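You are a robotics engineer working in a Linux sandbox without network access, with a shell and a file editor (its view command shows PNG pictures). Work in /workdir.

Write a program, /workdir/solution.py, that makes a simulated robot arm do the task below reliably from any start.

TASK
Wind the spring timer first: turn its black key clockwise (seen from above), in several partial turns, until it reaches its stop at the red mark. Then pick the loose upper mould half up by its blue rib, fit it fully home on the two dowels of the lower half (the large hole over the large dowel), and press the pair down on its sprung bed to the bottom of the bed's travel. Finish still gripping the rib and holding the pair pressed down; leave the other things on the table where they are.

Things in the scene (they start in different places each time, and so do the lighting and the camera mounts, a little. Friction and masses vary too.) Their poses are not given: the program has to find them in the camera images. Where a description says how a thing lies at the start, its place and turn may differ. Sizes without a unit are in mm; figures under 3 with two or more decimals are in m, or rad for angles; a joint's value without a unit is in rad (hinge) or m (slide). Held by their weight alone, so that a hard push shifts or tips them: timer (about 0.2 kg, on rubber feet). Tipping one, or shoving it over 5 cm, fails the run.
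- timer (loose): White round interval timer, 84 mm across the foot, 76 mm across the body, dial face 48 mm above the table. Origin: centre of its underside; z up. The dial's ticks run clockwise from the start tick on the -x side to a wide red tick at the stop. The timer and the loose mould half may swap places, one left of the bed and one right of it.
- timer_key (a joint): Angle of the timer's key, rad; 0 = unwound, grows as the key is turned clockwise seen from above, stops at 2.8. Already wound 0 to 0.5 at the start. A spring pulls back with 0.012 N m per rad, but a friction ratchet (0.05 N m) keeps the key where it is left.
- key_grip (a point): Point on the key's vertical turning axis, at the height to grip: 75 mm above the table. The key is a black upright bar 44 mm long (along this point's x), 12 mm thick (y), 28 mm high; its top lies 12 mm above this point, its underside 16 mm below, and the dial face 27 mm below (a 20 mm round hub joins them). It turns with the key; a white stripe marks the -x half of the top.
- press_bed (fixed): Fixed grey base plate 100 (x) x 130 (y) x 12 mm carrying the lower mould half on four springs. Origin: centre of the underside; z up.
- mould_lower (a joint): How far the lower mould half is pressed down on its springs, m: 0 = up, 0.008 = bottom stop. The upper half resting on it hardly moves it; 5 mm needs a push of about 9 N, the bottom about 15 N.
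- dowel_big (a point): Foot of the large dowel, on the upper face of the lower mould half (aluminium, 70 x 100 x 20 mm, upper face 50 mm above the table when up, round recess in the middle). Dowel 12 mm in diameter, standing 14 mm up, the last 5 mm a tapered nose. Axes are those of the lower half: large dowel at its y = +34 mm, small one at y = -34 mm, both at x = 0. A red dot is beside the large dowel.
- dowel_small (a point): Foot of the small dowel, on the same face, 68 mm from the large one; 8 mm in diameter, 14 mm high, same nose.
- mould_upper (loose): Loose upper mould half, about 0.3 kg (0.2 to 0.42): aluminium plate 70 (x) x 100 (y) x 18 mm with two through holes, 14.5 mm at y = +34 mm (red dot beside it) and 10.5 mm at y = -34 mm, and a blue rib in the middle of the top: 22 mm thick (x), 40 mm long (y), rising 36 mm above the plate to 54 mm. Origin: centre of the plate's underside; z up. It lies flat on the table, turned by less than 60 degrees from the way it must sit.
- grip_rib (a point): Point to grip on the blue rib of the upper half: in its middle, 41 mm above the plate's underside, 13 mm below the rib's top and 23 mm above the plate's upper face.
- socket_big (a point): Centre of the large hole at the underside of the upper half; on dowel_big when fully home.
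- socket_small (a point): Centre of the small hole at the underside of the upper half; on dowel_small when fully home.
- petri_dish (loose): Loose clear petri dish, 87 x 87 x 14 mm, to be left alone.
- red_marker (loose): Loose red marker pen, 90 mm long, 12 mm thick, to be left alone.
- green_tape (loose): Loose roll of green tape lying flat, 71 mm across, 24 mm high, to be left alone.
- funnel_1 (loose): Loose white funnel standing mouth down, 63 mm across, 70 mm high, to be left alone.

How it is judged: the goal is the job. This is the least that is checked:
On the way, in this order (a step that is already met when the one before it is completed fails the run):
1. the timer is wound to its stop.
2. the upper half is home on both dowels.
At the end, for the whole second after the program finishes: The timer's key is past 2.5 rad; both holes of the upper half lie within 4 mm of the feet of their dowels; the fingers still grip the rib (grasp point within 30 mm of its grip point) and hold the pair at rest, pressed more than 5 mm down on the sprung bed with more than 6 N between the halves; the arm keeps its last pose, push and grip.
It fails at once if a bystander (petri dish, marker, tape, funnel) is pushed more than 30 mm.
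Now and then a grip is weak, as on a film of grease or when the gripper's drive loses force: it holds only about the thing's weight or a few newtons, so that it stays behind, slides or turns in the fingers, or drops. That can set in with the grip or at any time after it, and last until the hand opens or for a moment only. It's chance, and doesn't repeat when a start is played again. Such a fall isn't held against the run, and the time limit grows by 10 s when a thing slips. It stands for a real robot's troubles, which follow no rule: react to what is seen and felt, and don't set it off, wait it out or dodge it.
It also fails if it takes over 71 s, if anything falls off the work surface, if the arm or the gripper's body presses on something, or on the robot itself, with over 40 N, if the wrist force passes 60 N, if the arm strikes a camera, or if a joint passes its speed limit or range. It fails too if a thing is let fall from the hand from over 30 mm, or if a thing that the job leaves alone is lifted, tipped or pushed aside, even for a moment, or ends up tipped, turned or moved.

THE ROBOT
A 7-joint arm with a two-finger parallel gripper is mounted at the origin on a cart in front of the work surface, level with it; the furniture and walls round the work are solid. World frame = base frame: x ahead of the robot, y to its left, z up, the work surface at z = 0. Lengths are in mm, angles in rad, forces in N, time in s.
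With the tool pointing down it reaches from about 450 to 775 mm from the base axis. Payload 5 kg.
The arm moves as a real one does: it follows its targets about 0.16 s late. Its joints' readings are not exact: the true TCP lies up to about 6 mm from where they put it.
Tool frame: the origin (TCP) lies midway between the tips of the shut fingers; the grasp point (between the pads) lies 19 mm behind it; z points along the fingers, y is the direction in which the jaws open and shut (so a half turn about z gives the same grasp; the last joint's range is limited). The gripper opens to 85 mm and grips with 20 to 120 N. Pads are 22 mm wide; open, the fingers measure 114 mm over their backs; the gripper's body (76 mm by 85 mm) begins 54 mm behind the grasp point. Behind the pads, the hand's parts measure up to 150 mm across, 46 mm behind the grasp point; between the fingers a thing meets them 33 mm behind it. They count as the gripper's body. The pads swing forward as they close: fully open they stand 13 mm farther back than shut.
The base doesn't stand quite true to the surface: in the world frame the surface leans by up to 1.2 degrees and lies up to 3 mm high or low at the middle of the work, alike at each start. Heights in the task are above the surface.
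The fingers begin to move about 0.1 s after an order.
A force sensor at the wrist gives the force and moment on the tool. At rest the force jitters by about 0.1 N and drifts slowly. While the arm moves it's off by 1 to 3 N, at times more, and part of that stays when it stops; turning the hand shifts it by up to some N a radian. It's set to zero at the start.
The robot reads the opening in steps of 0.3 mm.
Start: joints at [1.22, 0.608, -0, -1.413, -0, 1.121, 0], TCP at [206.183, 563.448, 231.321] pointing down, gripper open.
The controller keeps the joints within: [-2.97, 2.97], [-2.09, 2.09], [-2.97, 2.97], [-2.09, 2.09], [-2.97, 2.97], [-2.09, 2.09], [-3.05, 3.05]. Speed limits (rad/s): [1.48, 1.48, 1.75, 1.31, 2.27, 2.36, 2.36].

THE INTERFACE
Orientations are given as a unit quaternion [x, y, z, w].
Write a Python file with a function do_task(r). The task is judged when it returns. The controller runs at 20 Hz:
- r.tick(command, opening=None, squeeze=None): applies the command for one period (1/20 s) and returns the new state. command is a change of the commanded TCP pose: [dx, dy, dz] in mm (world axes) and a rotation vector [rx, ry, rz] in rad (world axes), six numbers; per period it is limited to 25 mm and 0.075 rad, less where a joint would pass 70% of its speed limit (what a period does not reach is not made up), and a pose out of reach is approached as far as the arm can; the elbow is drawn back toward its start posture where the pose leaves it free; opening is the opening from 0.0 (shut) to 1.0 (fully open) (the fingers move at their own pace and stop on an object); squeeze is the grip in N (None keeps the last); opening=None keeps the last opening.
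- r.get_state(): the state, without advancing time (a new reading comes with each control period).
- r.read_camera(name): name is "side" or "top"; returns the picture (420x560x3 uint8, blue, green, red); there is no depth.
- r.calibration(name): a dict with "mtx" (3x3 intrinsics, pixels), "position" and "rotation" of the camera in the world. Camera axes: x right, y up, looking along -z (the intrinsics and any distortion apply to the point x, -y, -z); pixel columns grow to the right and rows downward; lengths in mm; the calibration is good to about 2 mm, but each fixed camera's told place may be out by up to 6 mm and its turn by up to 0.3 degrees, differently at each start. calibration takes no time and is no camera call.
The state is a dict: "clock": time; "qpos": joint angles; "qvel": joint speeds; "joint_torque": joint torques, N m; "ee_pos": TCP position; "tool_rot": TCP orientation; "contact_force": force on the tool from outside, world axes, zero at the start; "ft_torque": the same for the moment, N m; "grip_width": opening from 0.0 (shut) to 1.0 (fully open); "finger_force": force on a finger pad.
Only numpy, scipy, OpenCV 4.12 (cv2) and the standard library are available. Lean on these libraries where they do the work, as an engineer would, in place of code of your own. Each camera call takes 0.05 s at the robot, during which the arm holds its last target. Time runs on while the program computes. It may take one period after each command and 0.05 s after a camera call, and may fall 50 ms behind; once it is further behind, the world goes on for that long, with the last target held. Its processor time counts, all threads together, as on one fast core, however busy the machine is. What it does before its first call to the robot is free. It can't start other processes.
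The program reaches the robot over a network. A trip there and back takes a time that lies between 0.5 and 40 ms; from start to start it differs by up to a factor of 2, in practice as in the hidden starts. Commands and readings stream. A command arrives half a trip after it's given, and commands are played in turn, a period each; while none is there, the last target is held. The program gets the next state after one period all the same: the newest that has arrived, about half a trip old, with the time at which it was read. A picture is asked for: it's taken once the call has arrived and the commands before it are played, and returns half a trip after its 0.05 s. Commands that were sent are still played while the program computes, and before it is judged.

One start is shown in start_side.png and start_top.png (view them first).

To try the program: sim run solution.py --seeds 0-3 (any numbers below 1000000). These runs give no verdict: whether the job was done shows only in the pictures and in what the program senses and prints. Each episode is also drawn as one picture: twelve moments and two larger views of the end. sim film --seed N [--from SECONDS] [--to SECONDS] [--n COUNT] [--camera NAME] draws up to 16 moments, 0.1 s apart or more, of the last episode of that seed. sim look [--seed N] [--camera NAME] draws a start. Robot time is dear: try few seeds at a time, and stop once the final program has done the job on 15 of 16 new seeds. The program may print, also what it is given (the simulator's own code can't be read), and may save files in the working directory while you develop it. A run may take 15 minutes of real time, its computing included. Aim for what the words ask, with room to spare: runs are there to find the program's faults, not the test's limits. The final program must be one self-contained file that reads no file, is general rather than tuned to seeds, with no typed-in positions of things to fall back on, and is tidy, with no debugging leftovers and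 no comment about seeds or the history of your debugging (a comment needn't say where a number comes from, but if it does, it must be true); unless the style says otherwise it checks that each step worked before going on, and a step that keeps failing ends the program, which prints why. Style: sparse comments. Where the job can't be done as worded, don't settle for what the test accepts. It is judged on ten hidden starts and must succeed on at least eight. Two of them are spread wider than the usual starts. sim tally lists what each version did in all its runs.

View /workdir/start_side.png

View /workdir/start_top.png

```bash
cd /workdir; ls -la; sim --help; sim run --help; sim look --help; sim film --help; nproc; python3 -c "import cv2,scipy,sys;print(cv2.__version__,scipy.__version__,sys.version)"
```

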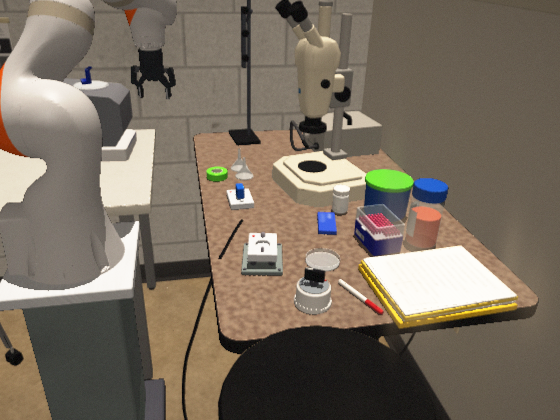

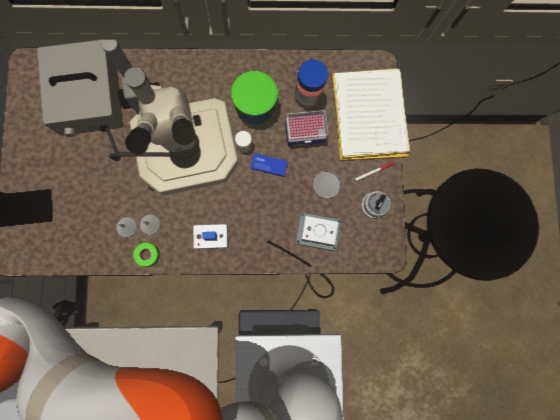

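```text
total 676
drwxr-xr-x  3 agent agent   4096 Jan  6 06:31 .
drwxr-xr-x 23 root  root    4096 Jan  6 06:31 ..
drwxr-xr-x  2 agent agent   4096 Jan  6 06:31 pics
-rw-r--r--  1 agent agent 372097 Jan  1  1970 start_side.png
-rw-r--r--  1 agent agent 304975 Jan  1  1970 start_top.png
usage: sim [-h] {run,look,film,tally} ...

positional arguments:
  {run,look,film,tally}

options:
  -h, --help            show this help message and exit
usage: sim run [-h] [--seeds SEEDS] [--film] program

positional arguments:
  program

options:
  -h, --help     show this help message and exit
  --seeds SEEDS
  --film
usage: sim look [-h] [--seed SEED] [--camera CAMERA]

options:
  -h, --help       show this help message and exit
  --seed SEED
  --camera CAMERA
usage: sim film [-h] [--seed SEED] [--from START] [--to STOP] [--n N]
                [--camera CAMERA]

options:
  -h, --help       show this help message and exit
  --seed SEED
  --from START
  --to STOP
  --n N
  --camera CAMERA
4
4.12.0 1.16.1 3.13.15 (main, Aug  5 2026, 12:25:43) [GCC 15.3.0]
```

```bash
cd /workdir; mkdir -p d; cat > grab.py <<'E'
import numpy as np, cv2, pickle, time, os
def do_task(r):
    d={'st':r.get_state()}
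    for n in('top','side'):
        d[n+'_cal']=r.calibration(n); d[n]=[r.read_camera(n) for _ in range(3)]
    k=len([f for f in os.listdir('/workdir/d') if f.endswith('.pkl')])
    while True:
        try: f=open('/workdir/d/s%d.pkl'%k,'xb');break
        except FileExistsError: k+=1
    pickle.dump(d,f); f.close()
    print(k,d['top_cal'],d['side_cal'],d['st'])
E
time sim run grab.py --seeds 0-1; ls d pics; sim tally
```

```text
seed 0: ran (1.77 s)
  peaks (forces smoothed over 0.04 s; joint_speed as a share of its limit): {'wrist_N': 0.03, 'joint_speed': 0.0}
  printed:
    0 {'mtx': array([[446.44416389,   0.        , 273.12203069],
           [  0.        , 446.44416389, 208.50012686],
           [  0.        ,   0.        ,   1.        ]]), 'position': array([ 350.10443965,   93.2368656 , 1377.85207938]), 'rotation': array([ 0.04590135, -0.05248847, -0.70421385,  0.70655564])} {'mtx': array([[487.81162213,   0.        , 276.30958757],
           [  0.        , 487.81162213, 203.8195712 ],
           [  0.        ,   0.        ,   1.        ]]), 'position': array([  278.16705143, -1086.17761287,   671.14767938]), 'rotation': array([ 0.52075993, -0.04639157, -0.09794757,  0.84679584])} {'clock': 0.0, 'qpos': array([ 1.21999672e+00,  6.07798265e-01,  6.47606852e-06, -1.41319843e+00,
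           -4.23936590e-09,  1.12059184e+00,  6.30458158e-06]), 'qvel': array([-0.00100575, -0.00026822, -0.00093305,  0.00027738,  0.00049142,
            0.00141826,  0.00012813]), 'joint_torque': array([-1.42814367e-01, -5.81226584e+01, -4.49499626e-01,  2.39386959e+01,
           -6.54357068e-01, -8.42303838e-03,  6.63131601e-02]), 'ee_pos': array([206.18276349, 563.45175012, 231.32270291]), 'tool_rot': array([ 8.19649240e-01,  5.72865712e-01,  6.30551976e-07, -2.69437519e-06]), 'contact_force': array([0., 0., 0.]), 'ft_torque': array([-0.00323992, -0.0020957 , -0.00487336]), 'finger_force': 0.0, 'grip_width': 1.0004683840749413}
seed 1: ran (1.77 s)
  peaks (forces smoothed over 0.04 s; joint_speed as a share of its limit): {'wrist_N': 0.03, 'joint_speed': 0.0}
  printed:
    1 {'mtx': array([[446.44416389,   0.        , 273.12203069],
           [  0.        , 446.44416389, 208.50012686],
           [  0.        ,   0.        ,   1.        ]]), 'position': array([ 349.86232398,   82.51307016, 1373.4492948 ]), 'rotation': array([-0.0359743 ,  0.04515441,  0.71241705, -0.6993775 ])} {'mtx': array([[487.81162213,   0.        , 276.30958757],
           [  0.        , 487.81162213, 203.8195712 ],
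           [  0.        ,   0.        ,   1.        ]]), 'position': array([  295.84492883, -1081.01305012,   694.23950559]), 'rotation': array([ 0.5063657 , -0.04529169, -0.08885251,  0.85653235])} {'clock': 0.0, 'qpos': array([ 1.22000082e+00,  6.07802023e-01,  7.56714431e-07, -1.41320251e+00,
            1.15427215e-06,  1.12060269e+00, -1.80155021e-06]), 'qvel': array([-8.63429745e-04,  9.32310220e-05,  9.23817664e-04,  1.11934815e-03,
            6.13586781e-04,  6.79500911e-04,  4.06967010e-04]), 'joint_torque': array([-1.33143676e-01, -5.80506993e+01, -4.14906250e-01,  2.40243552e+01,
           -5.90256790e-01,  1.92143084e-02,  6.51864736e-02]), 'ee_pos': array([206.18125309, 563.44627132, 231.31897772]), 'tool_rot': array([ 8.19647232e-01,  5.72868584e-01, -6.39161236e-06,  3.56964079e-06]), 'contact_force': array([0., 0., 0.]), 'ft_torque': array([ 0.00480908, -0.01100294,  0.00325533]), 'finger_force': 0.0, 'grip_width': 1.0004683840749413}
2 run
d:
s0.pkl
s1.pkl

pics:
version 1, grab.py: 2 runs, on seeds 0-1; peak wrist force 0 N, highest fall 0 mm, largest shift of a thing to be left alone 0 mm
The program as it stands hasn't run.

real	0m6.514s
user	0m0.024s
sys	0m0.004s
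```

```bash
cd /workdir; sim run grab.py --seeds 2-11 | grep -E "^seed|^    [0-9]" | cut -c1-60; sim look --seed 3 --camera top; ls pics; cat > view.py <<'E'
import numpy as np, cv2, pickle
T=[];S=[]
for k in range(12):
    d=pickle.load(open(f'd/s{k}.pkl','rb'))
    T.append(d['top'][0][110:320,70:470]); S.append(d['side'][0][130:340,130:430])
    print(k,d['top_cal']['position'].round(),d['side_cal']['position'].round(), np.std(d['top'][0].astype(float)-d['top'][1]))
g=lambda L,n:np.vstack([np.hstack(L[i:i+n]) for i in range(0,len(L),n)])
cv2.imwrite('T.png',cv2.resize(g(T,3),None,fx=1.5,fy=1.5,interpolation=cv2.INTER_CUBIC));cv2.imwrite('S.png',cv2.resize(g(S,4),None,fx=1.5,fy=1.5,interpolation=cv2.INTER_CUBIC))
E
python3 view.py
```

View /workdir/T.png

View /workdir/S.png

```text
seed 2: ran (1.77 s)
    2 {'mtx': array([[446.44416389,   0.        , 273.122030
seed 3: ran (1.73 s)
    3 {'mtx': array([[446.44416389,   0.        , 273.122030
seed 4: ran (1.76 s)
    5 {'mtx': array([[446.44416389,   0.        , 273.122030
seed 5: ran (1.73 s)
    4 {'mtx': array([[446.44416389,   0.        , 273.122030
seed 6: ran (1.74 s)
    6 {'mtx': array([[446.44416389,   0.        , 273.122030
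seed 7: ran (1.72 s)
    7 {'mtx': array([[446.44416389,   0.        , 273.122030
seed 8: ran (1.78 s)
    8 {'mtx': array([[446.44416389,   0.        , 273.122030
seed 9: ran (1.74 s)
    9 {'mtx': array([[446.44416389,   0.        , 273.122030
seed 10: ran (1.72 s)
    10 {'mtx': array([[446.44416389,   0.        , 273.12203
seed 11: ran (1.78 s)
    11 {'mtx': array([[446.44416389,   0.        , 273.12203
picture: /workdir/pics/look_1.png
look_1.png
0 [ 350.   93. 1378.] [  278. -1086.   671.] 1.1980232073522967
1 [ 350.   83. 1373.] [  296. -1081.   694.] 1.2131439680482201
2 [ 336.   75. 1402.] [  301. -1086.   689.] 1.223077437250193
3 [ 351.   75. 1397.] [  278. -1089.   686.] 1.2061653002086452
4 [ 327.   81. 1400.] [  307. -1091.   680.] 1.2247206574388436
5 [ 352.   81. 1370.] [  285. -1080.   695.] 1.2032234916968334
6 [ 334.   62. 1401.] [  281. -1091.   695.] 1.232405944187061
7 [ 351.   91. 1370.] [  280. -1105.   666.] 1.2585683356026207
8 [ 325.   87. 1392.] [  307. -1078.   688.] 1.204687713751694
9 [ 324.   76. 1397.] [  297. -1106.   678.] 1.2122902173570034
10 [ 339.   77. 1404.] [  293. -1066.   671.] 1.1702136052839265
11 [ 327.   79. 1371.] [  283. -1089.   676.] 1.2098247527943053
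```

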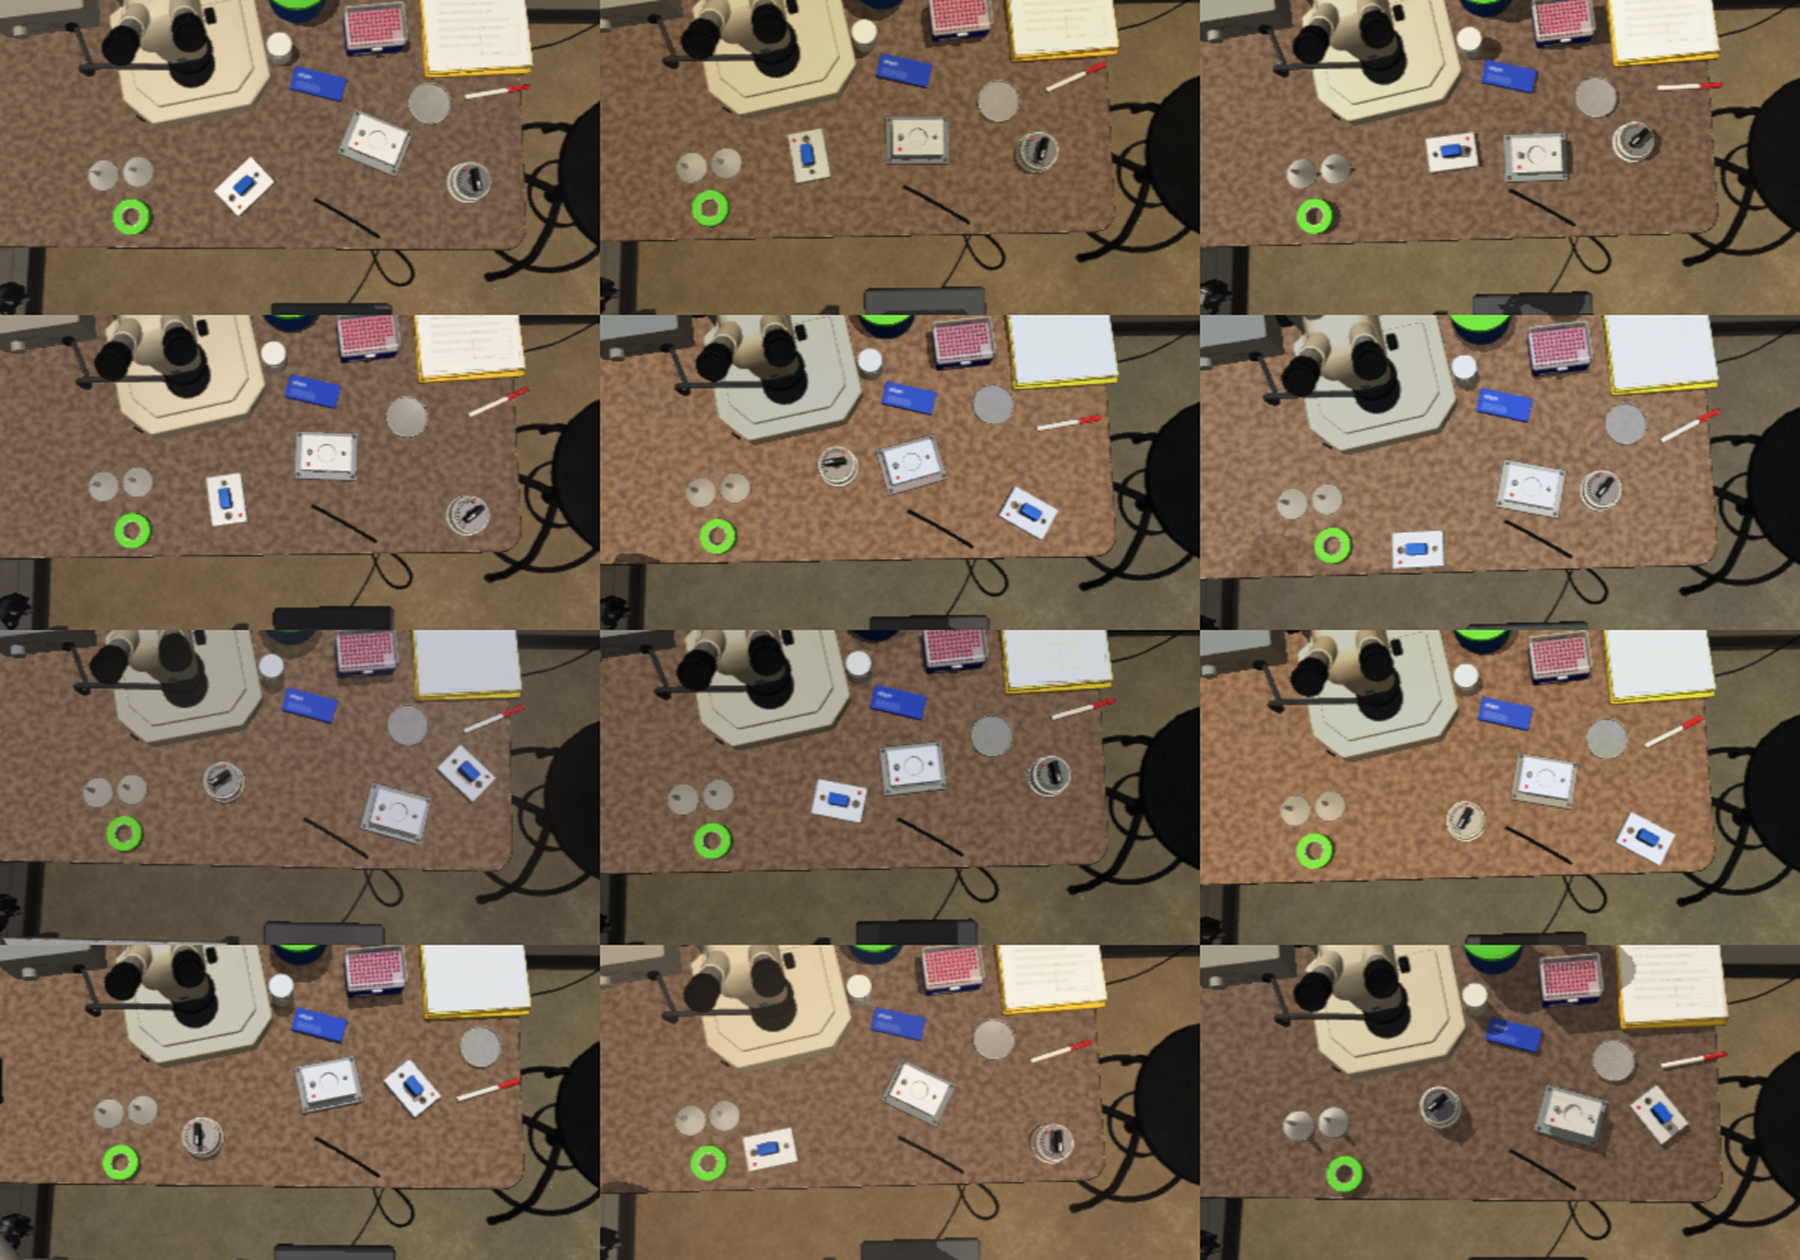

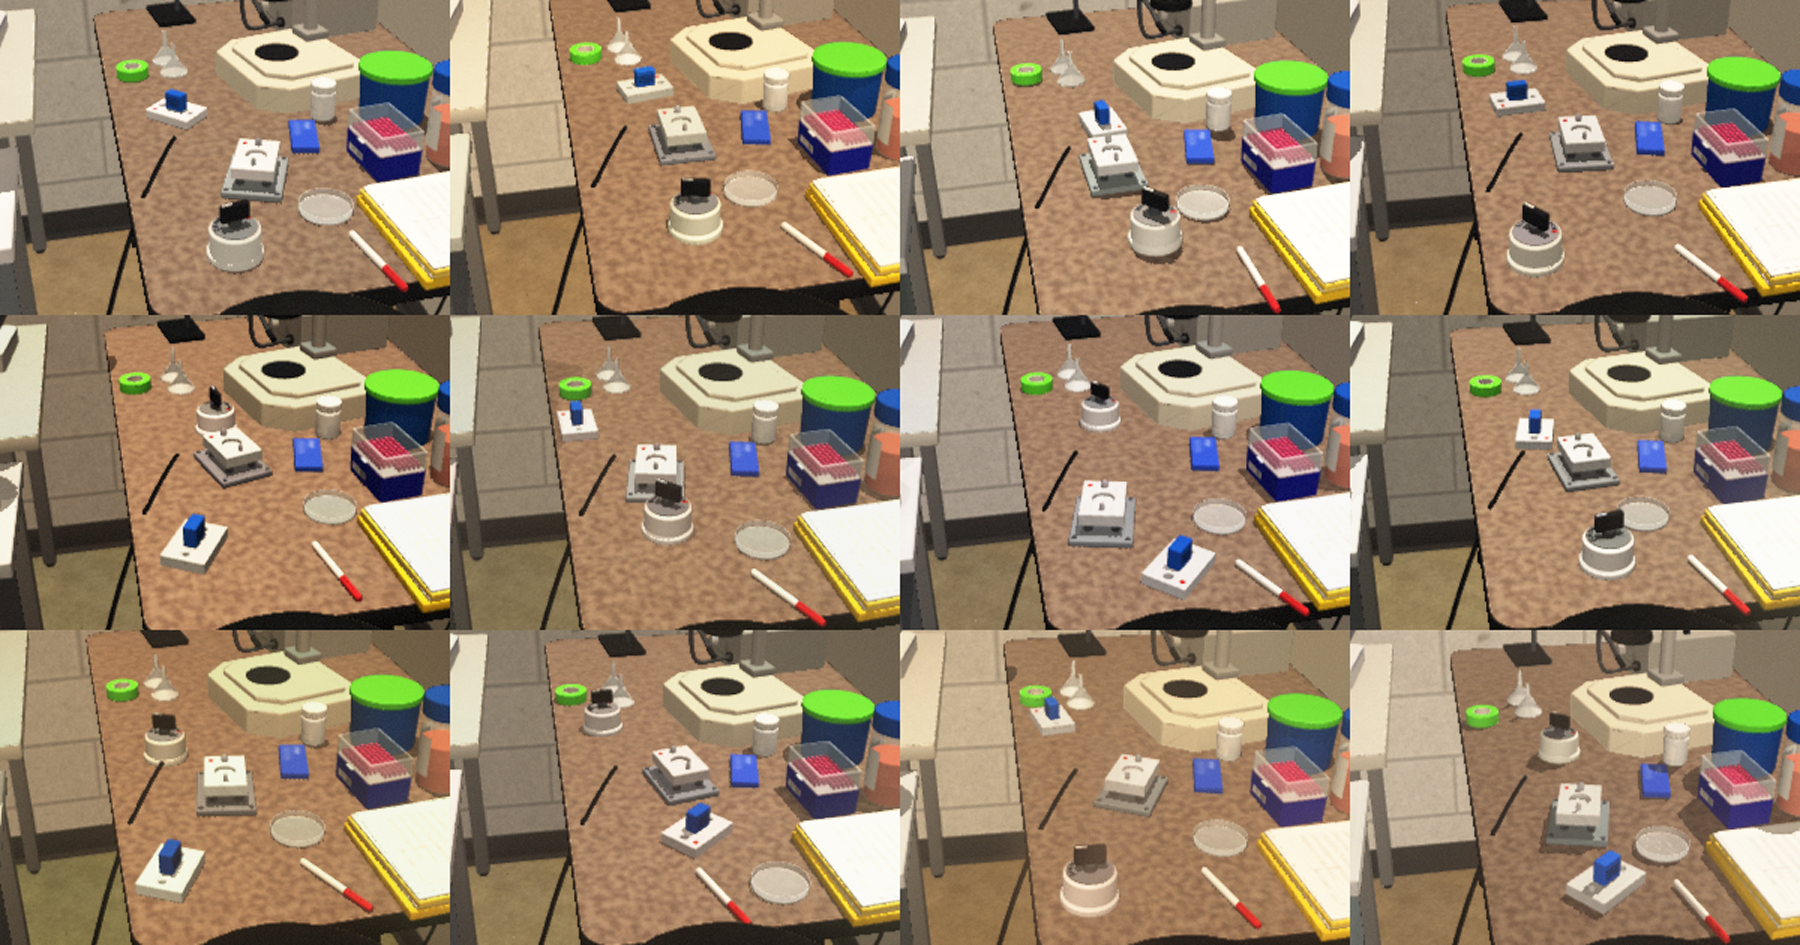

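```bash
cd /workdir; cat > view2.py <<'E'
import numpy as np, cv2, pickle
from scipy.spatial.transform import Rotation as R
def proj(c,P):
    q=(P-c['position'])@R.from_quat(c['rotation']).as_matrix(); K=c['mtx']
    return np.stack([K[0,0]*q[...,0]/-q[...,2]+K[0,2],K[1,1]*q[...,1]/q[...,2]+K[1,2]],-1)
L=[]
for k in [0,1,4,6,10,11]:
    d=pickle.load(open(f'd/s{k}.pkl','rb'))
    X,Y=np.meshgrid(np.arange(720,400,-.5),np.arange(400,-480,-.5),indexing='ij')
    uv=proj(d['top_cal'],np.stack([X,Y,X*0+50],-1)).astype('f4')
    L.append(cv2.remap(d['top'][0],uv[...,0],uv[...,1],cv2.INTER_CUBIC))
cv2.imwrite('T.png',np.vstack(L[:3]));cv2.imwrite('T2.png',np.vstack(L[3:]))
d=pickle.load(open(f'd/s0.pkl','rb'))
cv2.imwrite('S.png',np.vstack([cv2.resize(d['top'][0][175:255,200:410],None,fx=8,fy=8,interpolation=0),cv2.resize(d['side'][0][180:315,180:390],None,fx=8,fy=8,interpolation=0)]))
E
python3 view2.py
```

View /workdir/T.png

View /workdir/T2.png

View /workdir/S.png

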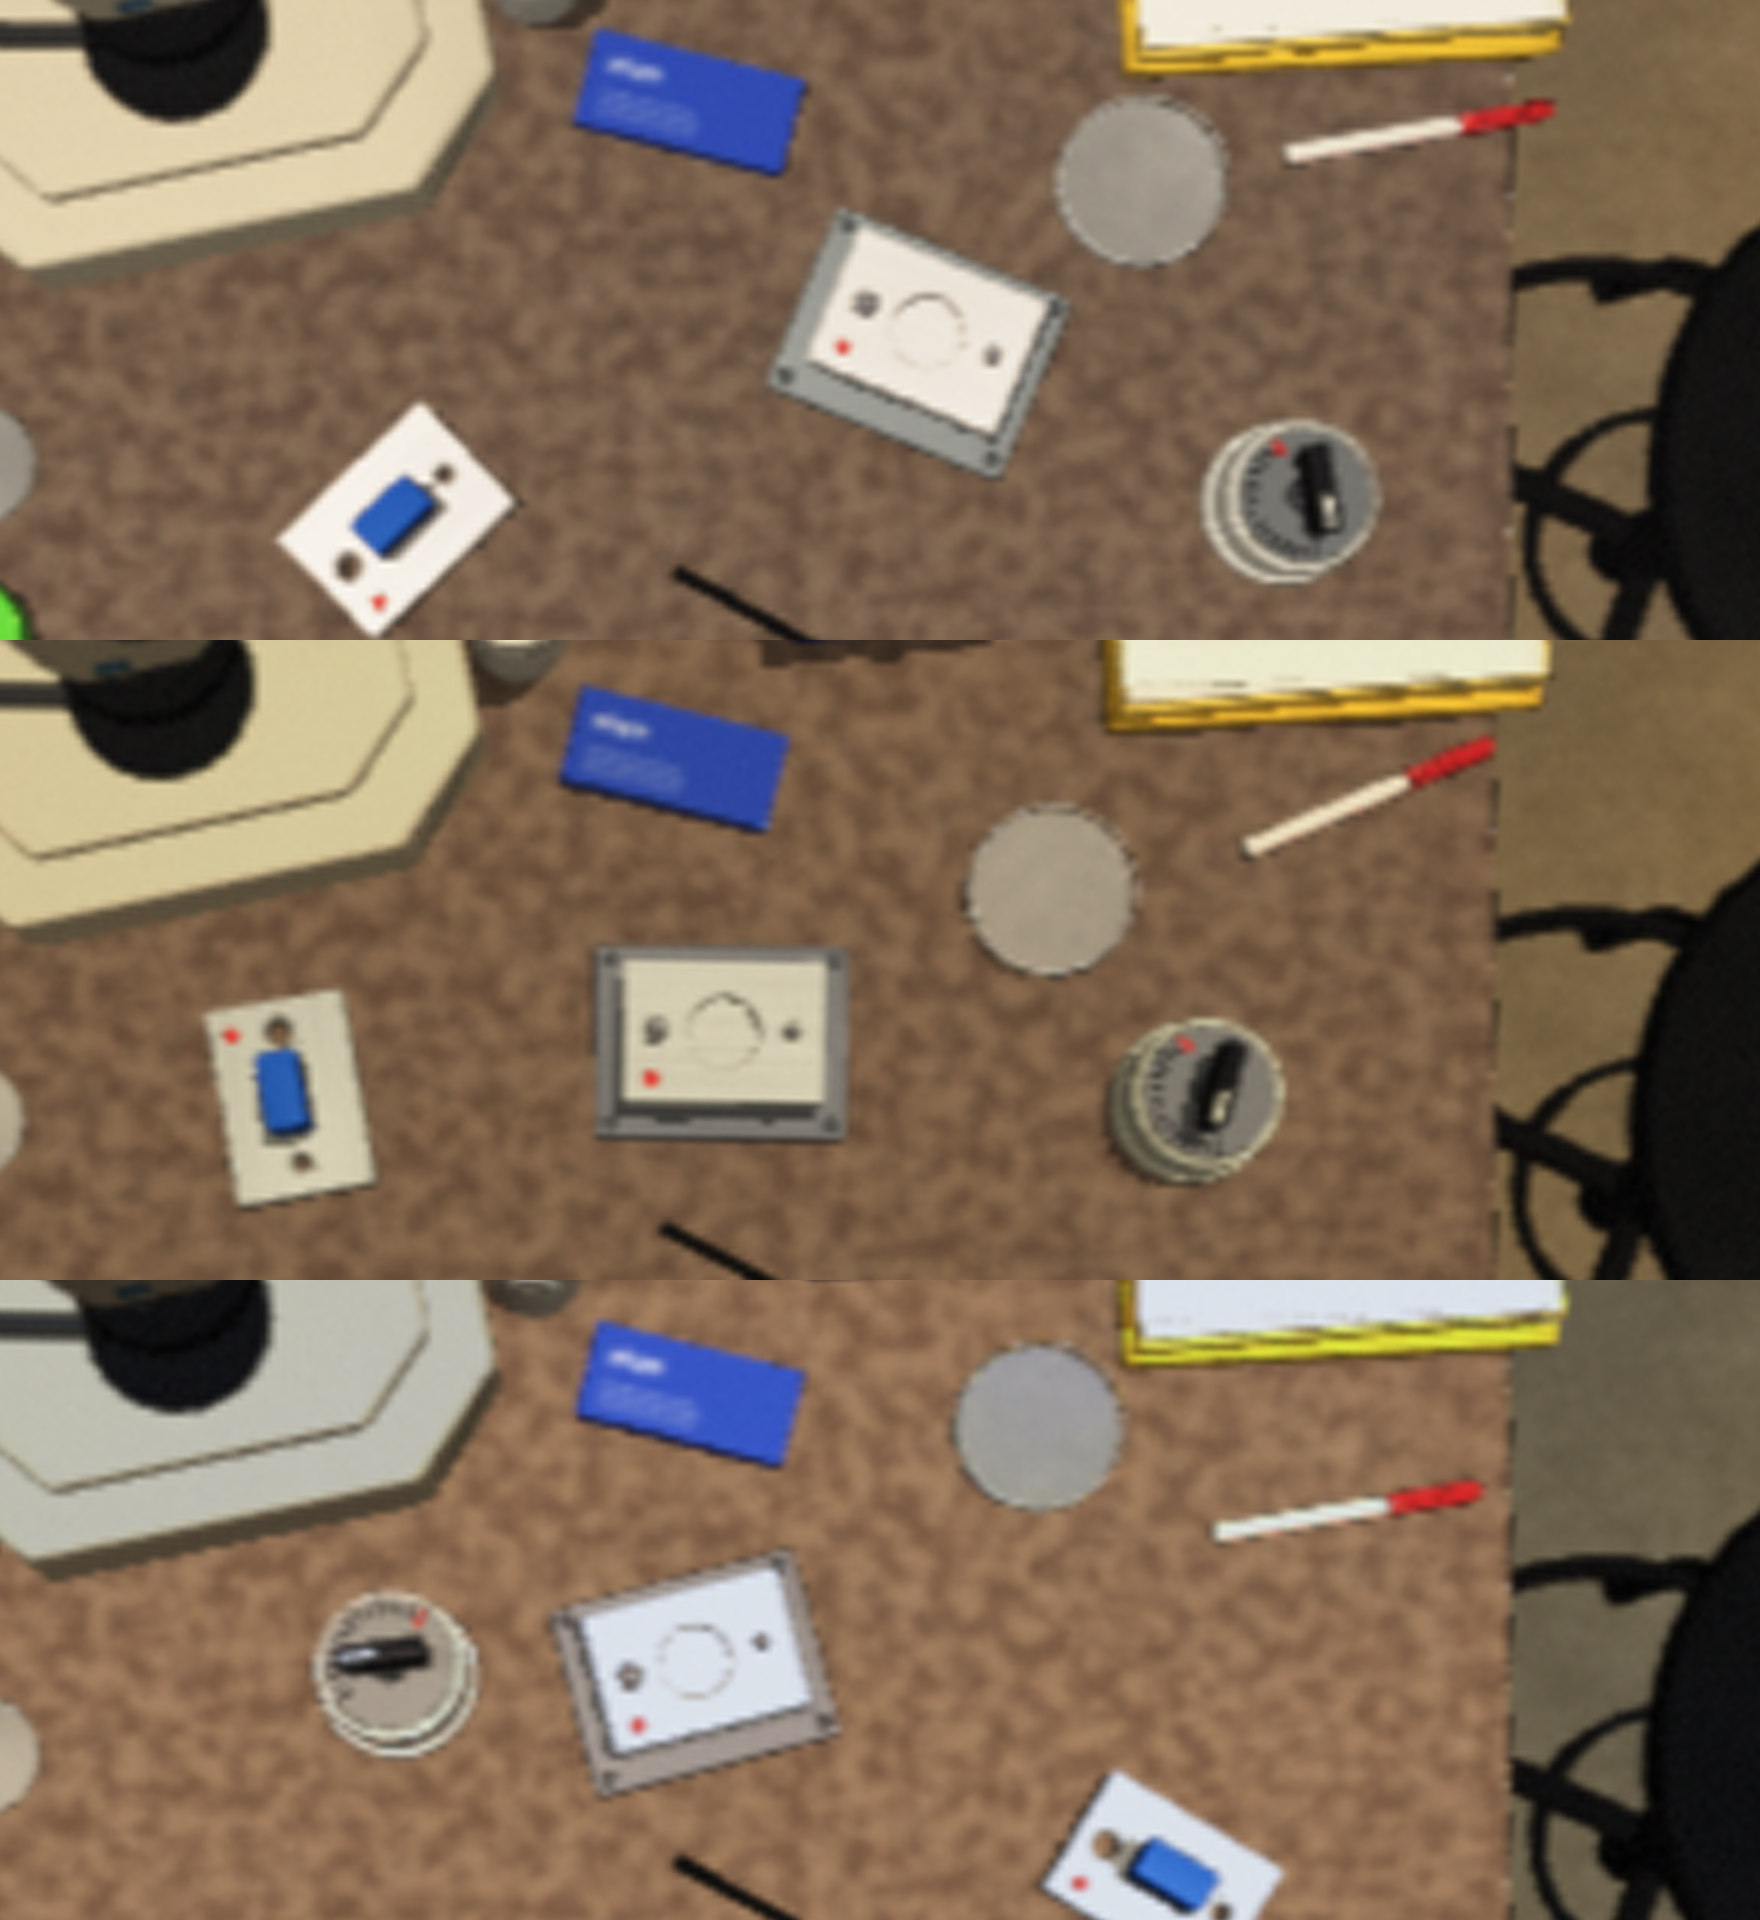

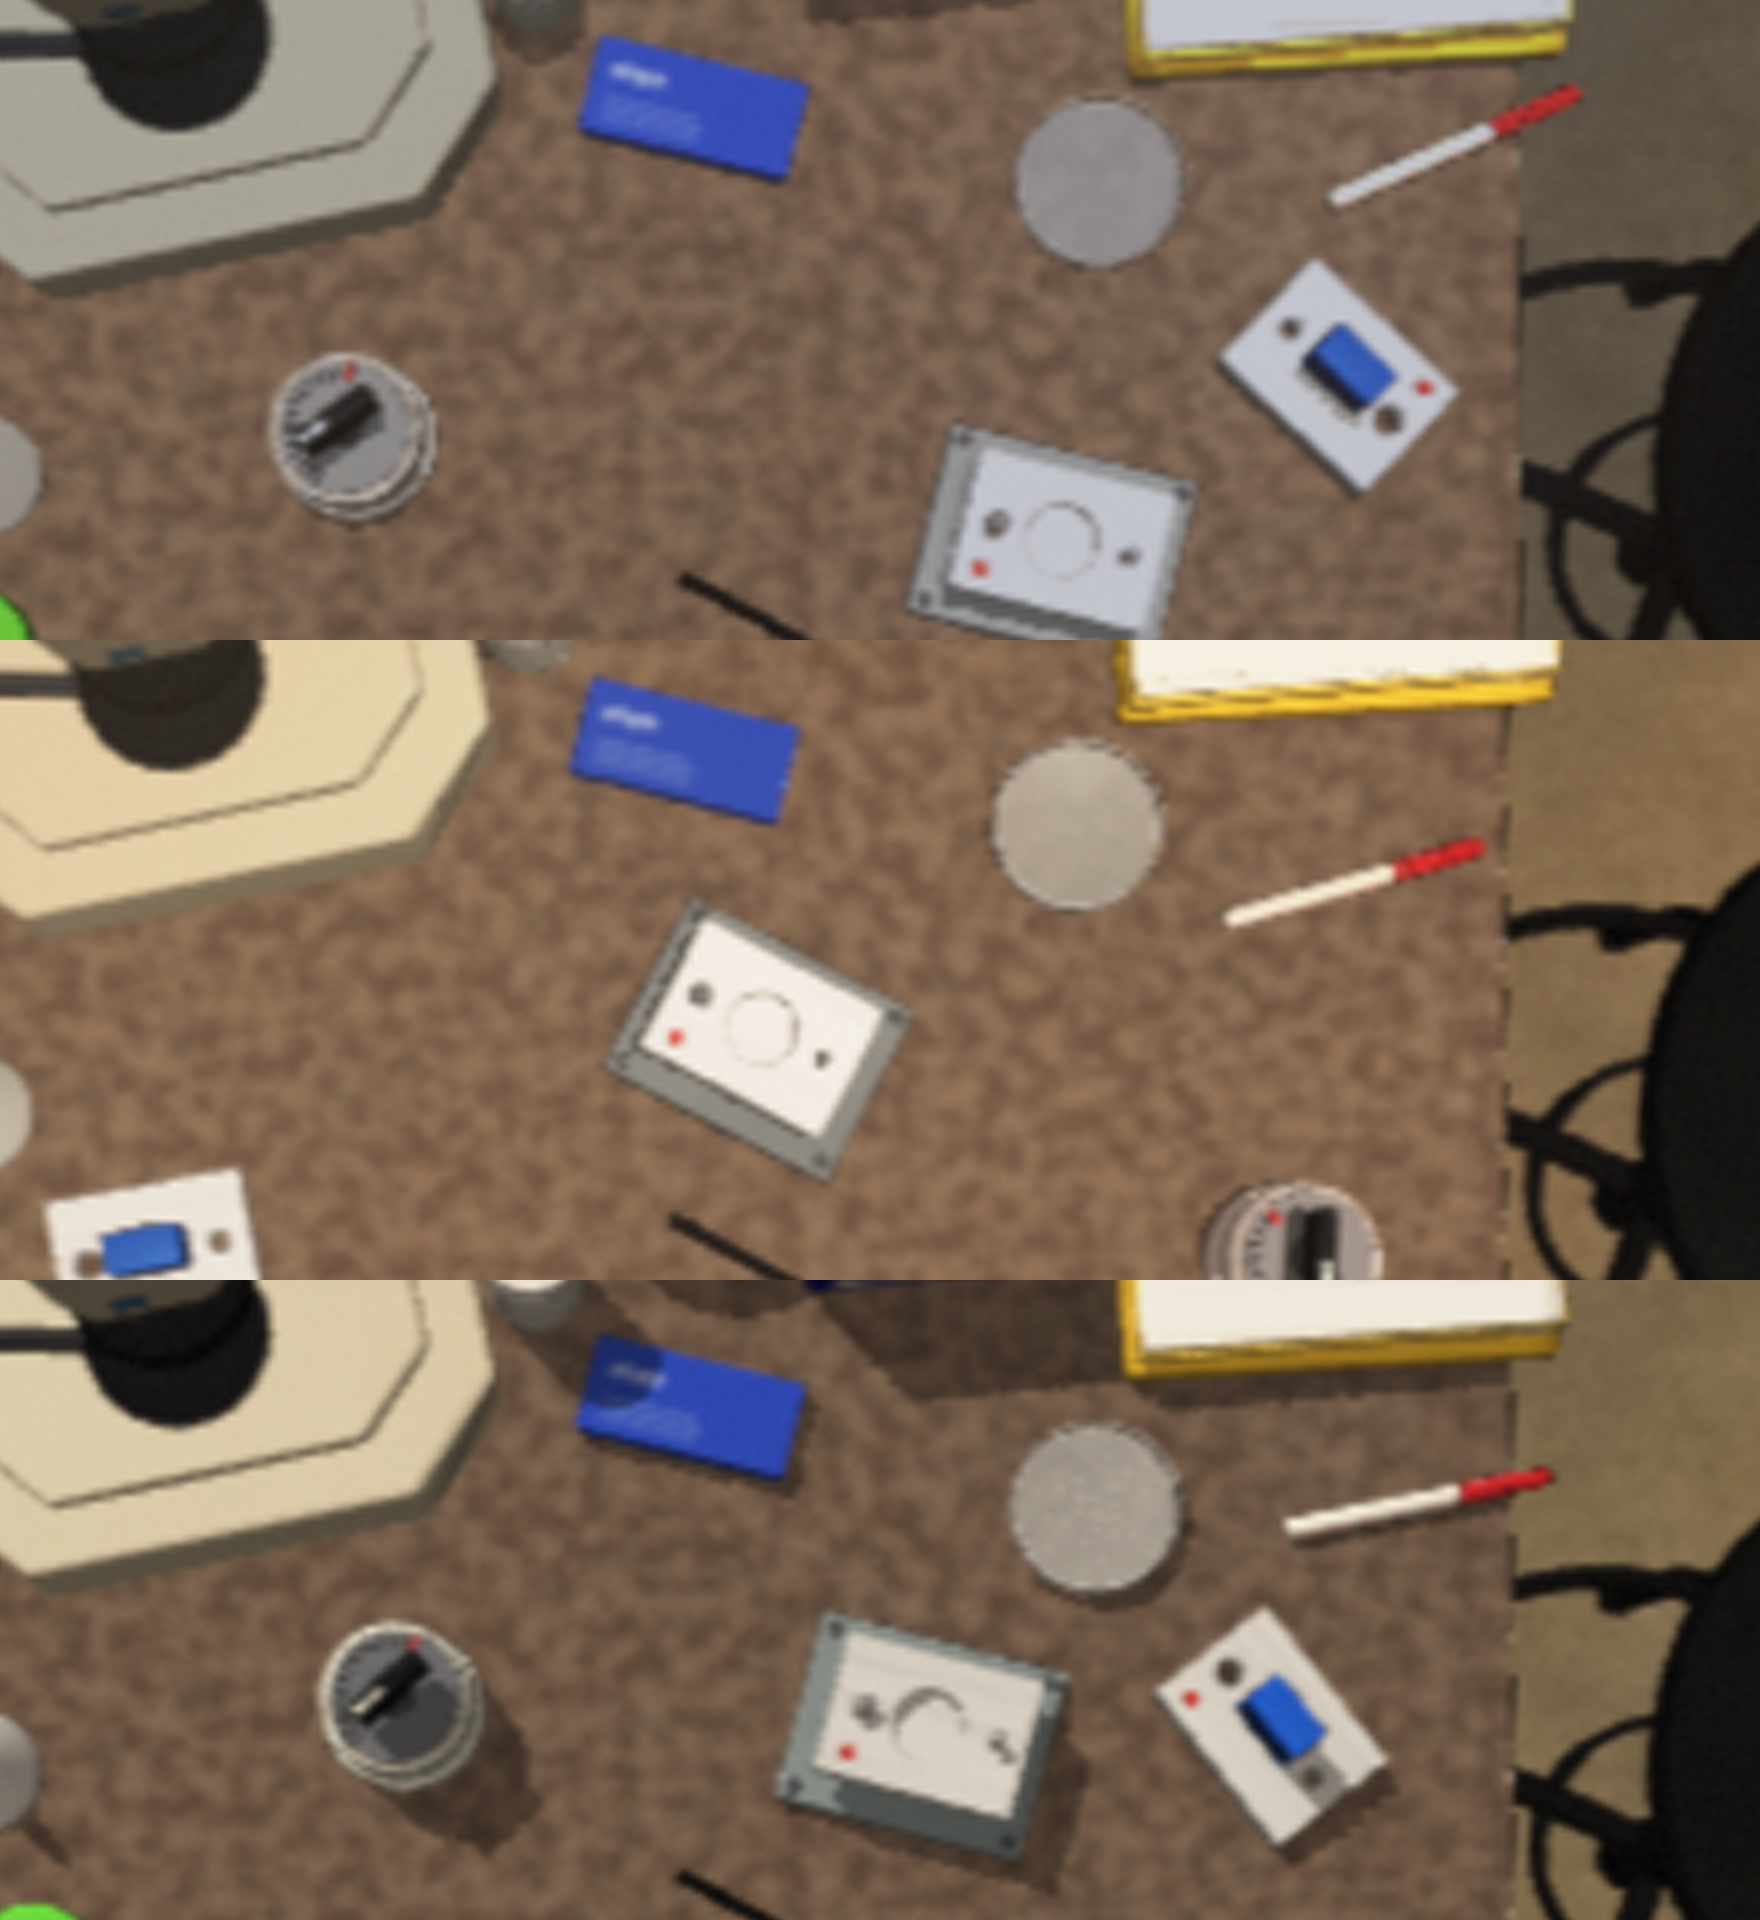

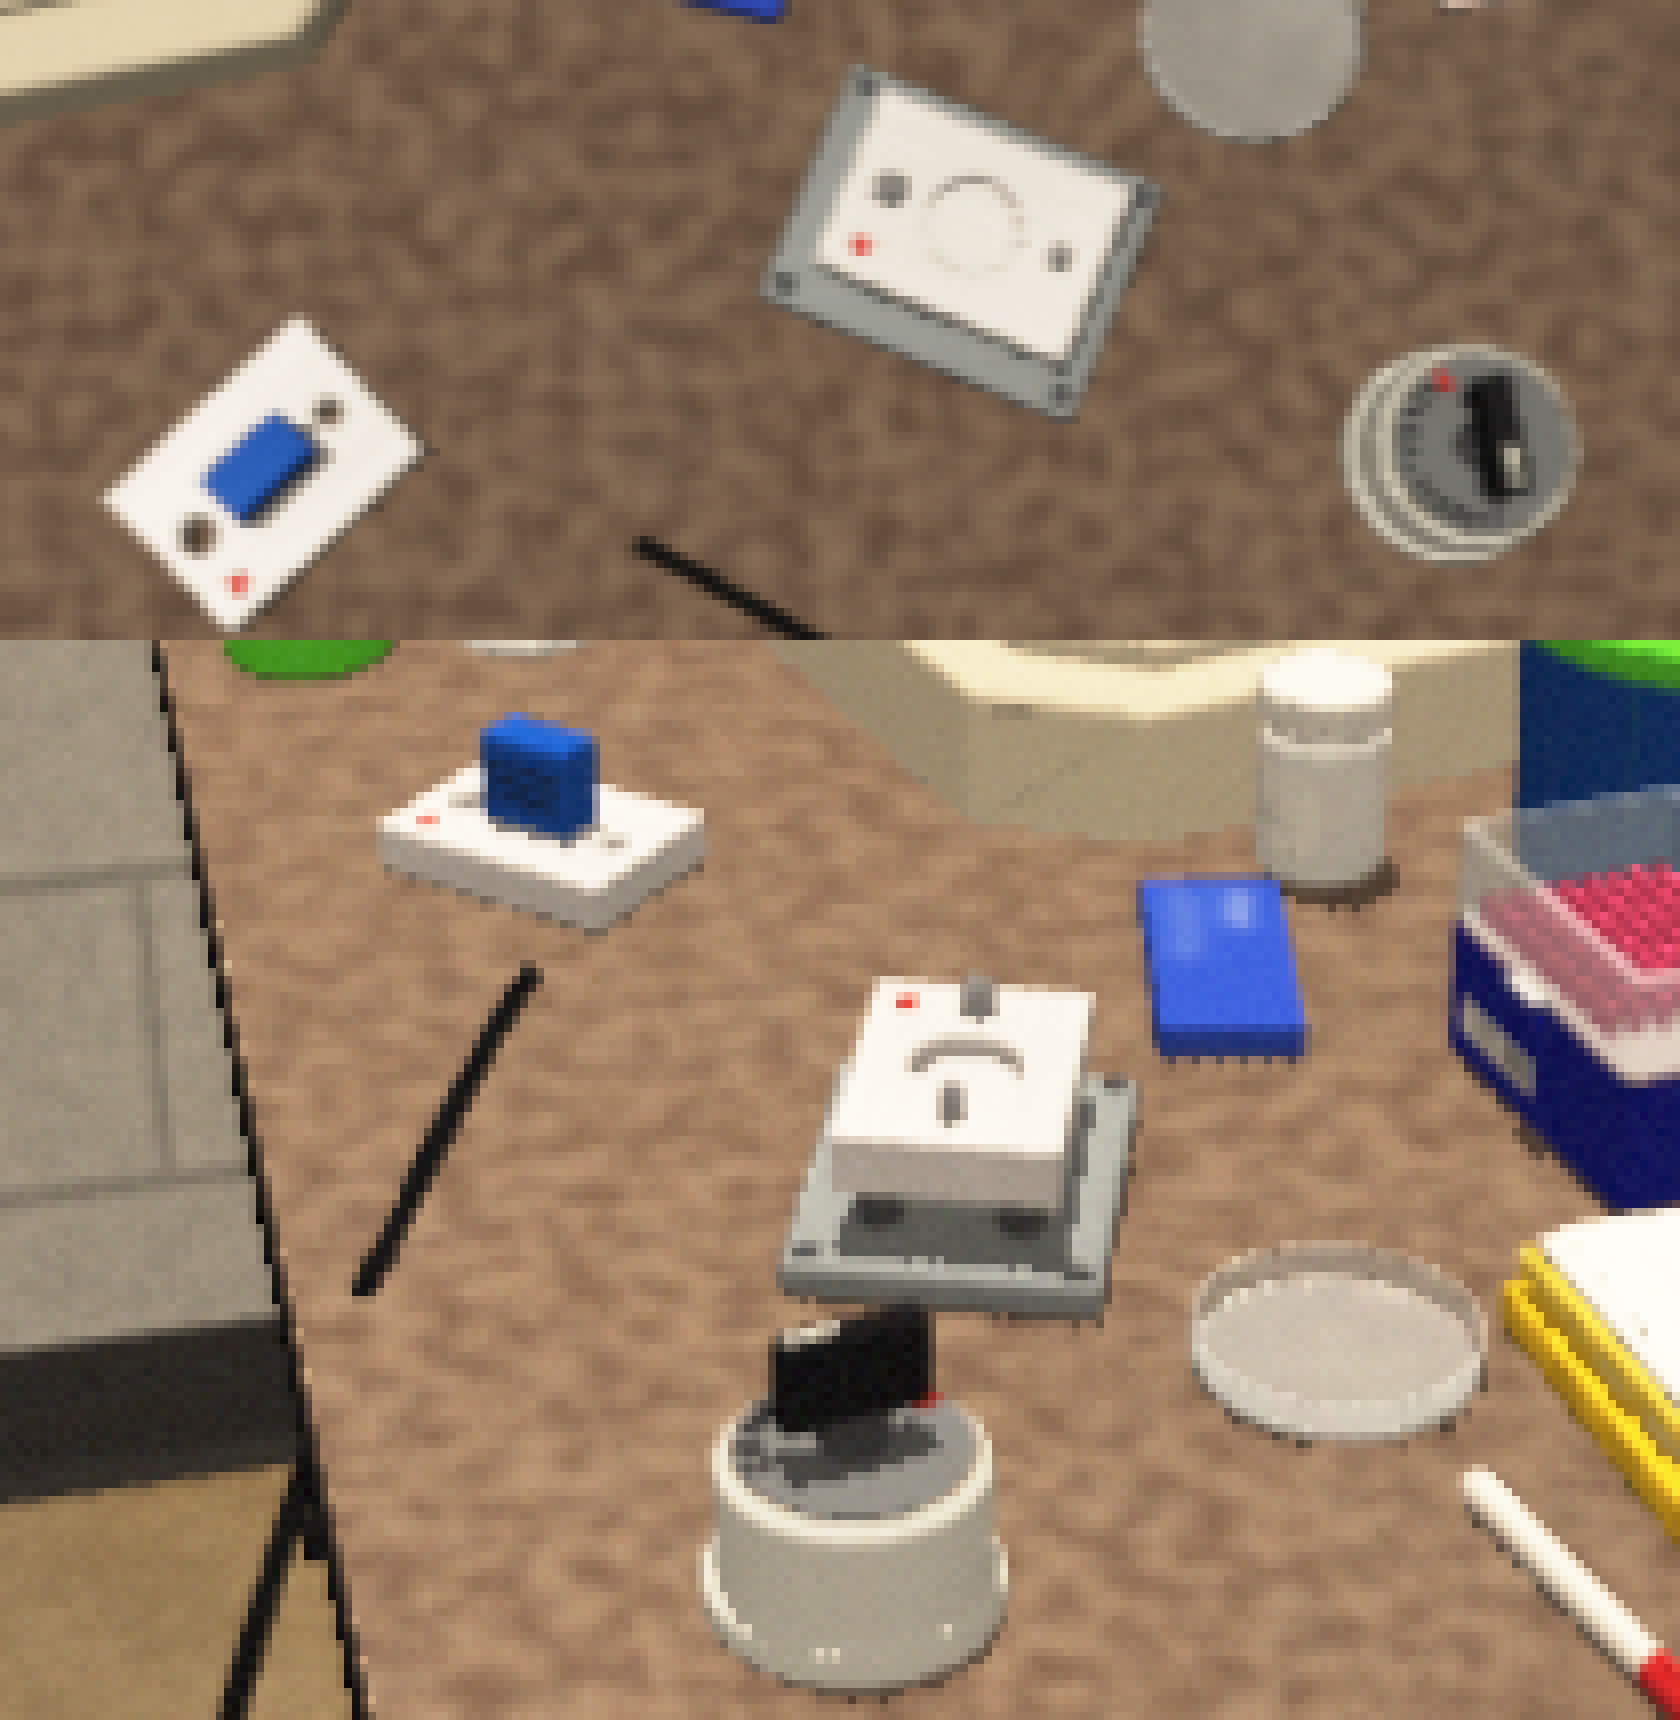

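```bash
cd /workdir; cat > v3.py <<'E'
import numpy as np, cv2, pickle
d=pickle.load(open(f'd/s0.pkl','rb'))
a=cv2.resize(d['top'][0][20:200,60:270],None,fx=4,fy=4,interpolation=2);b=cv2.resize(d['side'][0][0:180,200:410],None,fx=4,fy=4,interpolation=2)
cv2.imwrite('S.png',np.hstack([a,b]))
E
python3 v3.py
```

View /workdir/S.png

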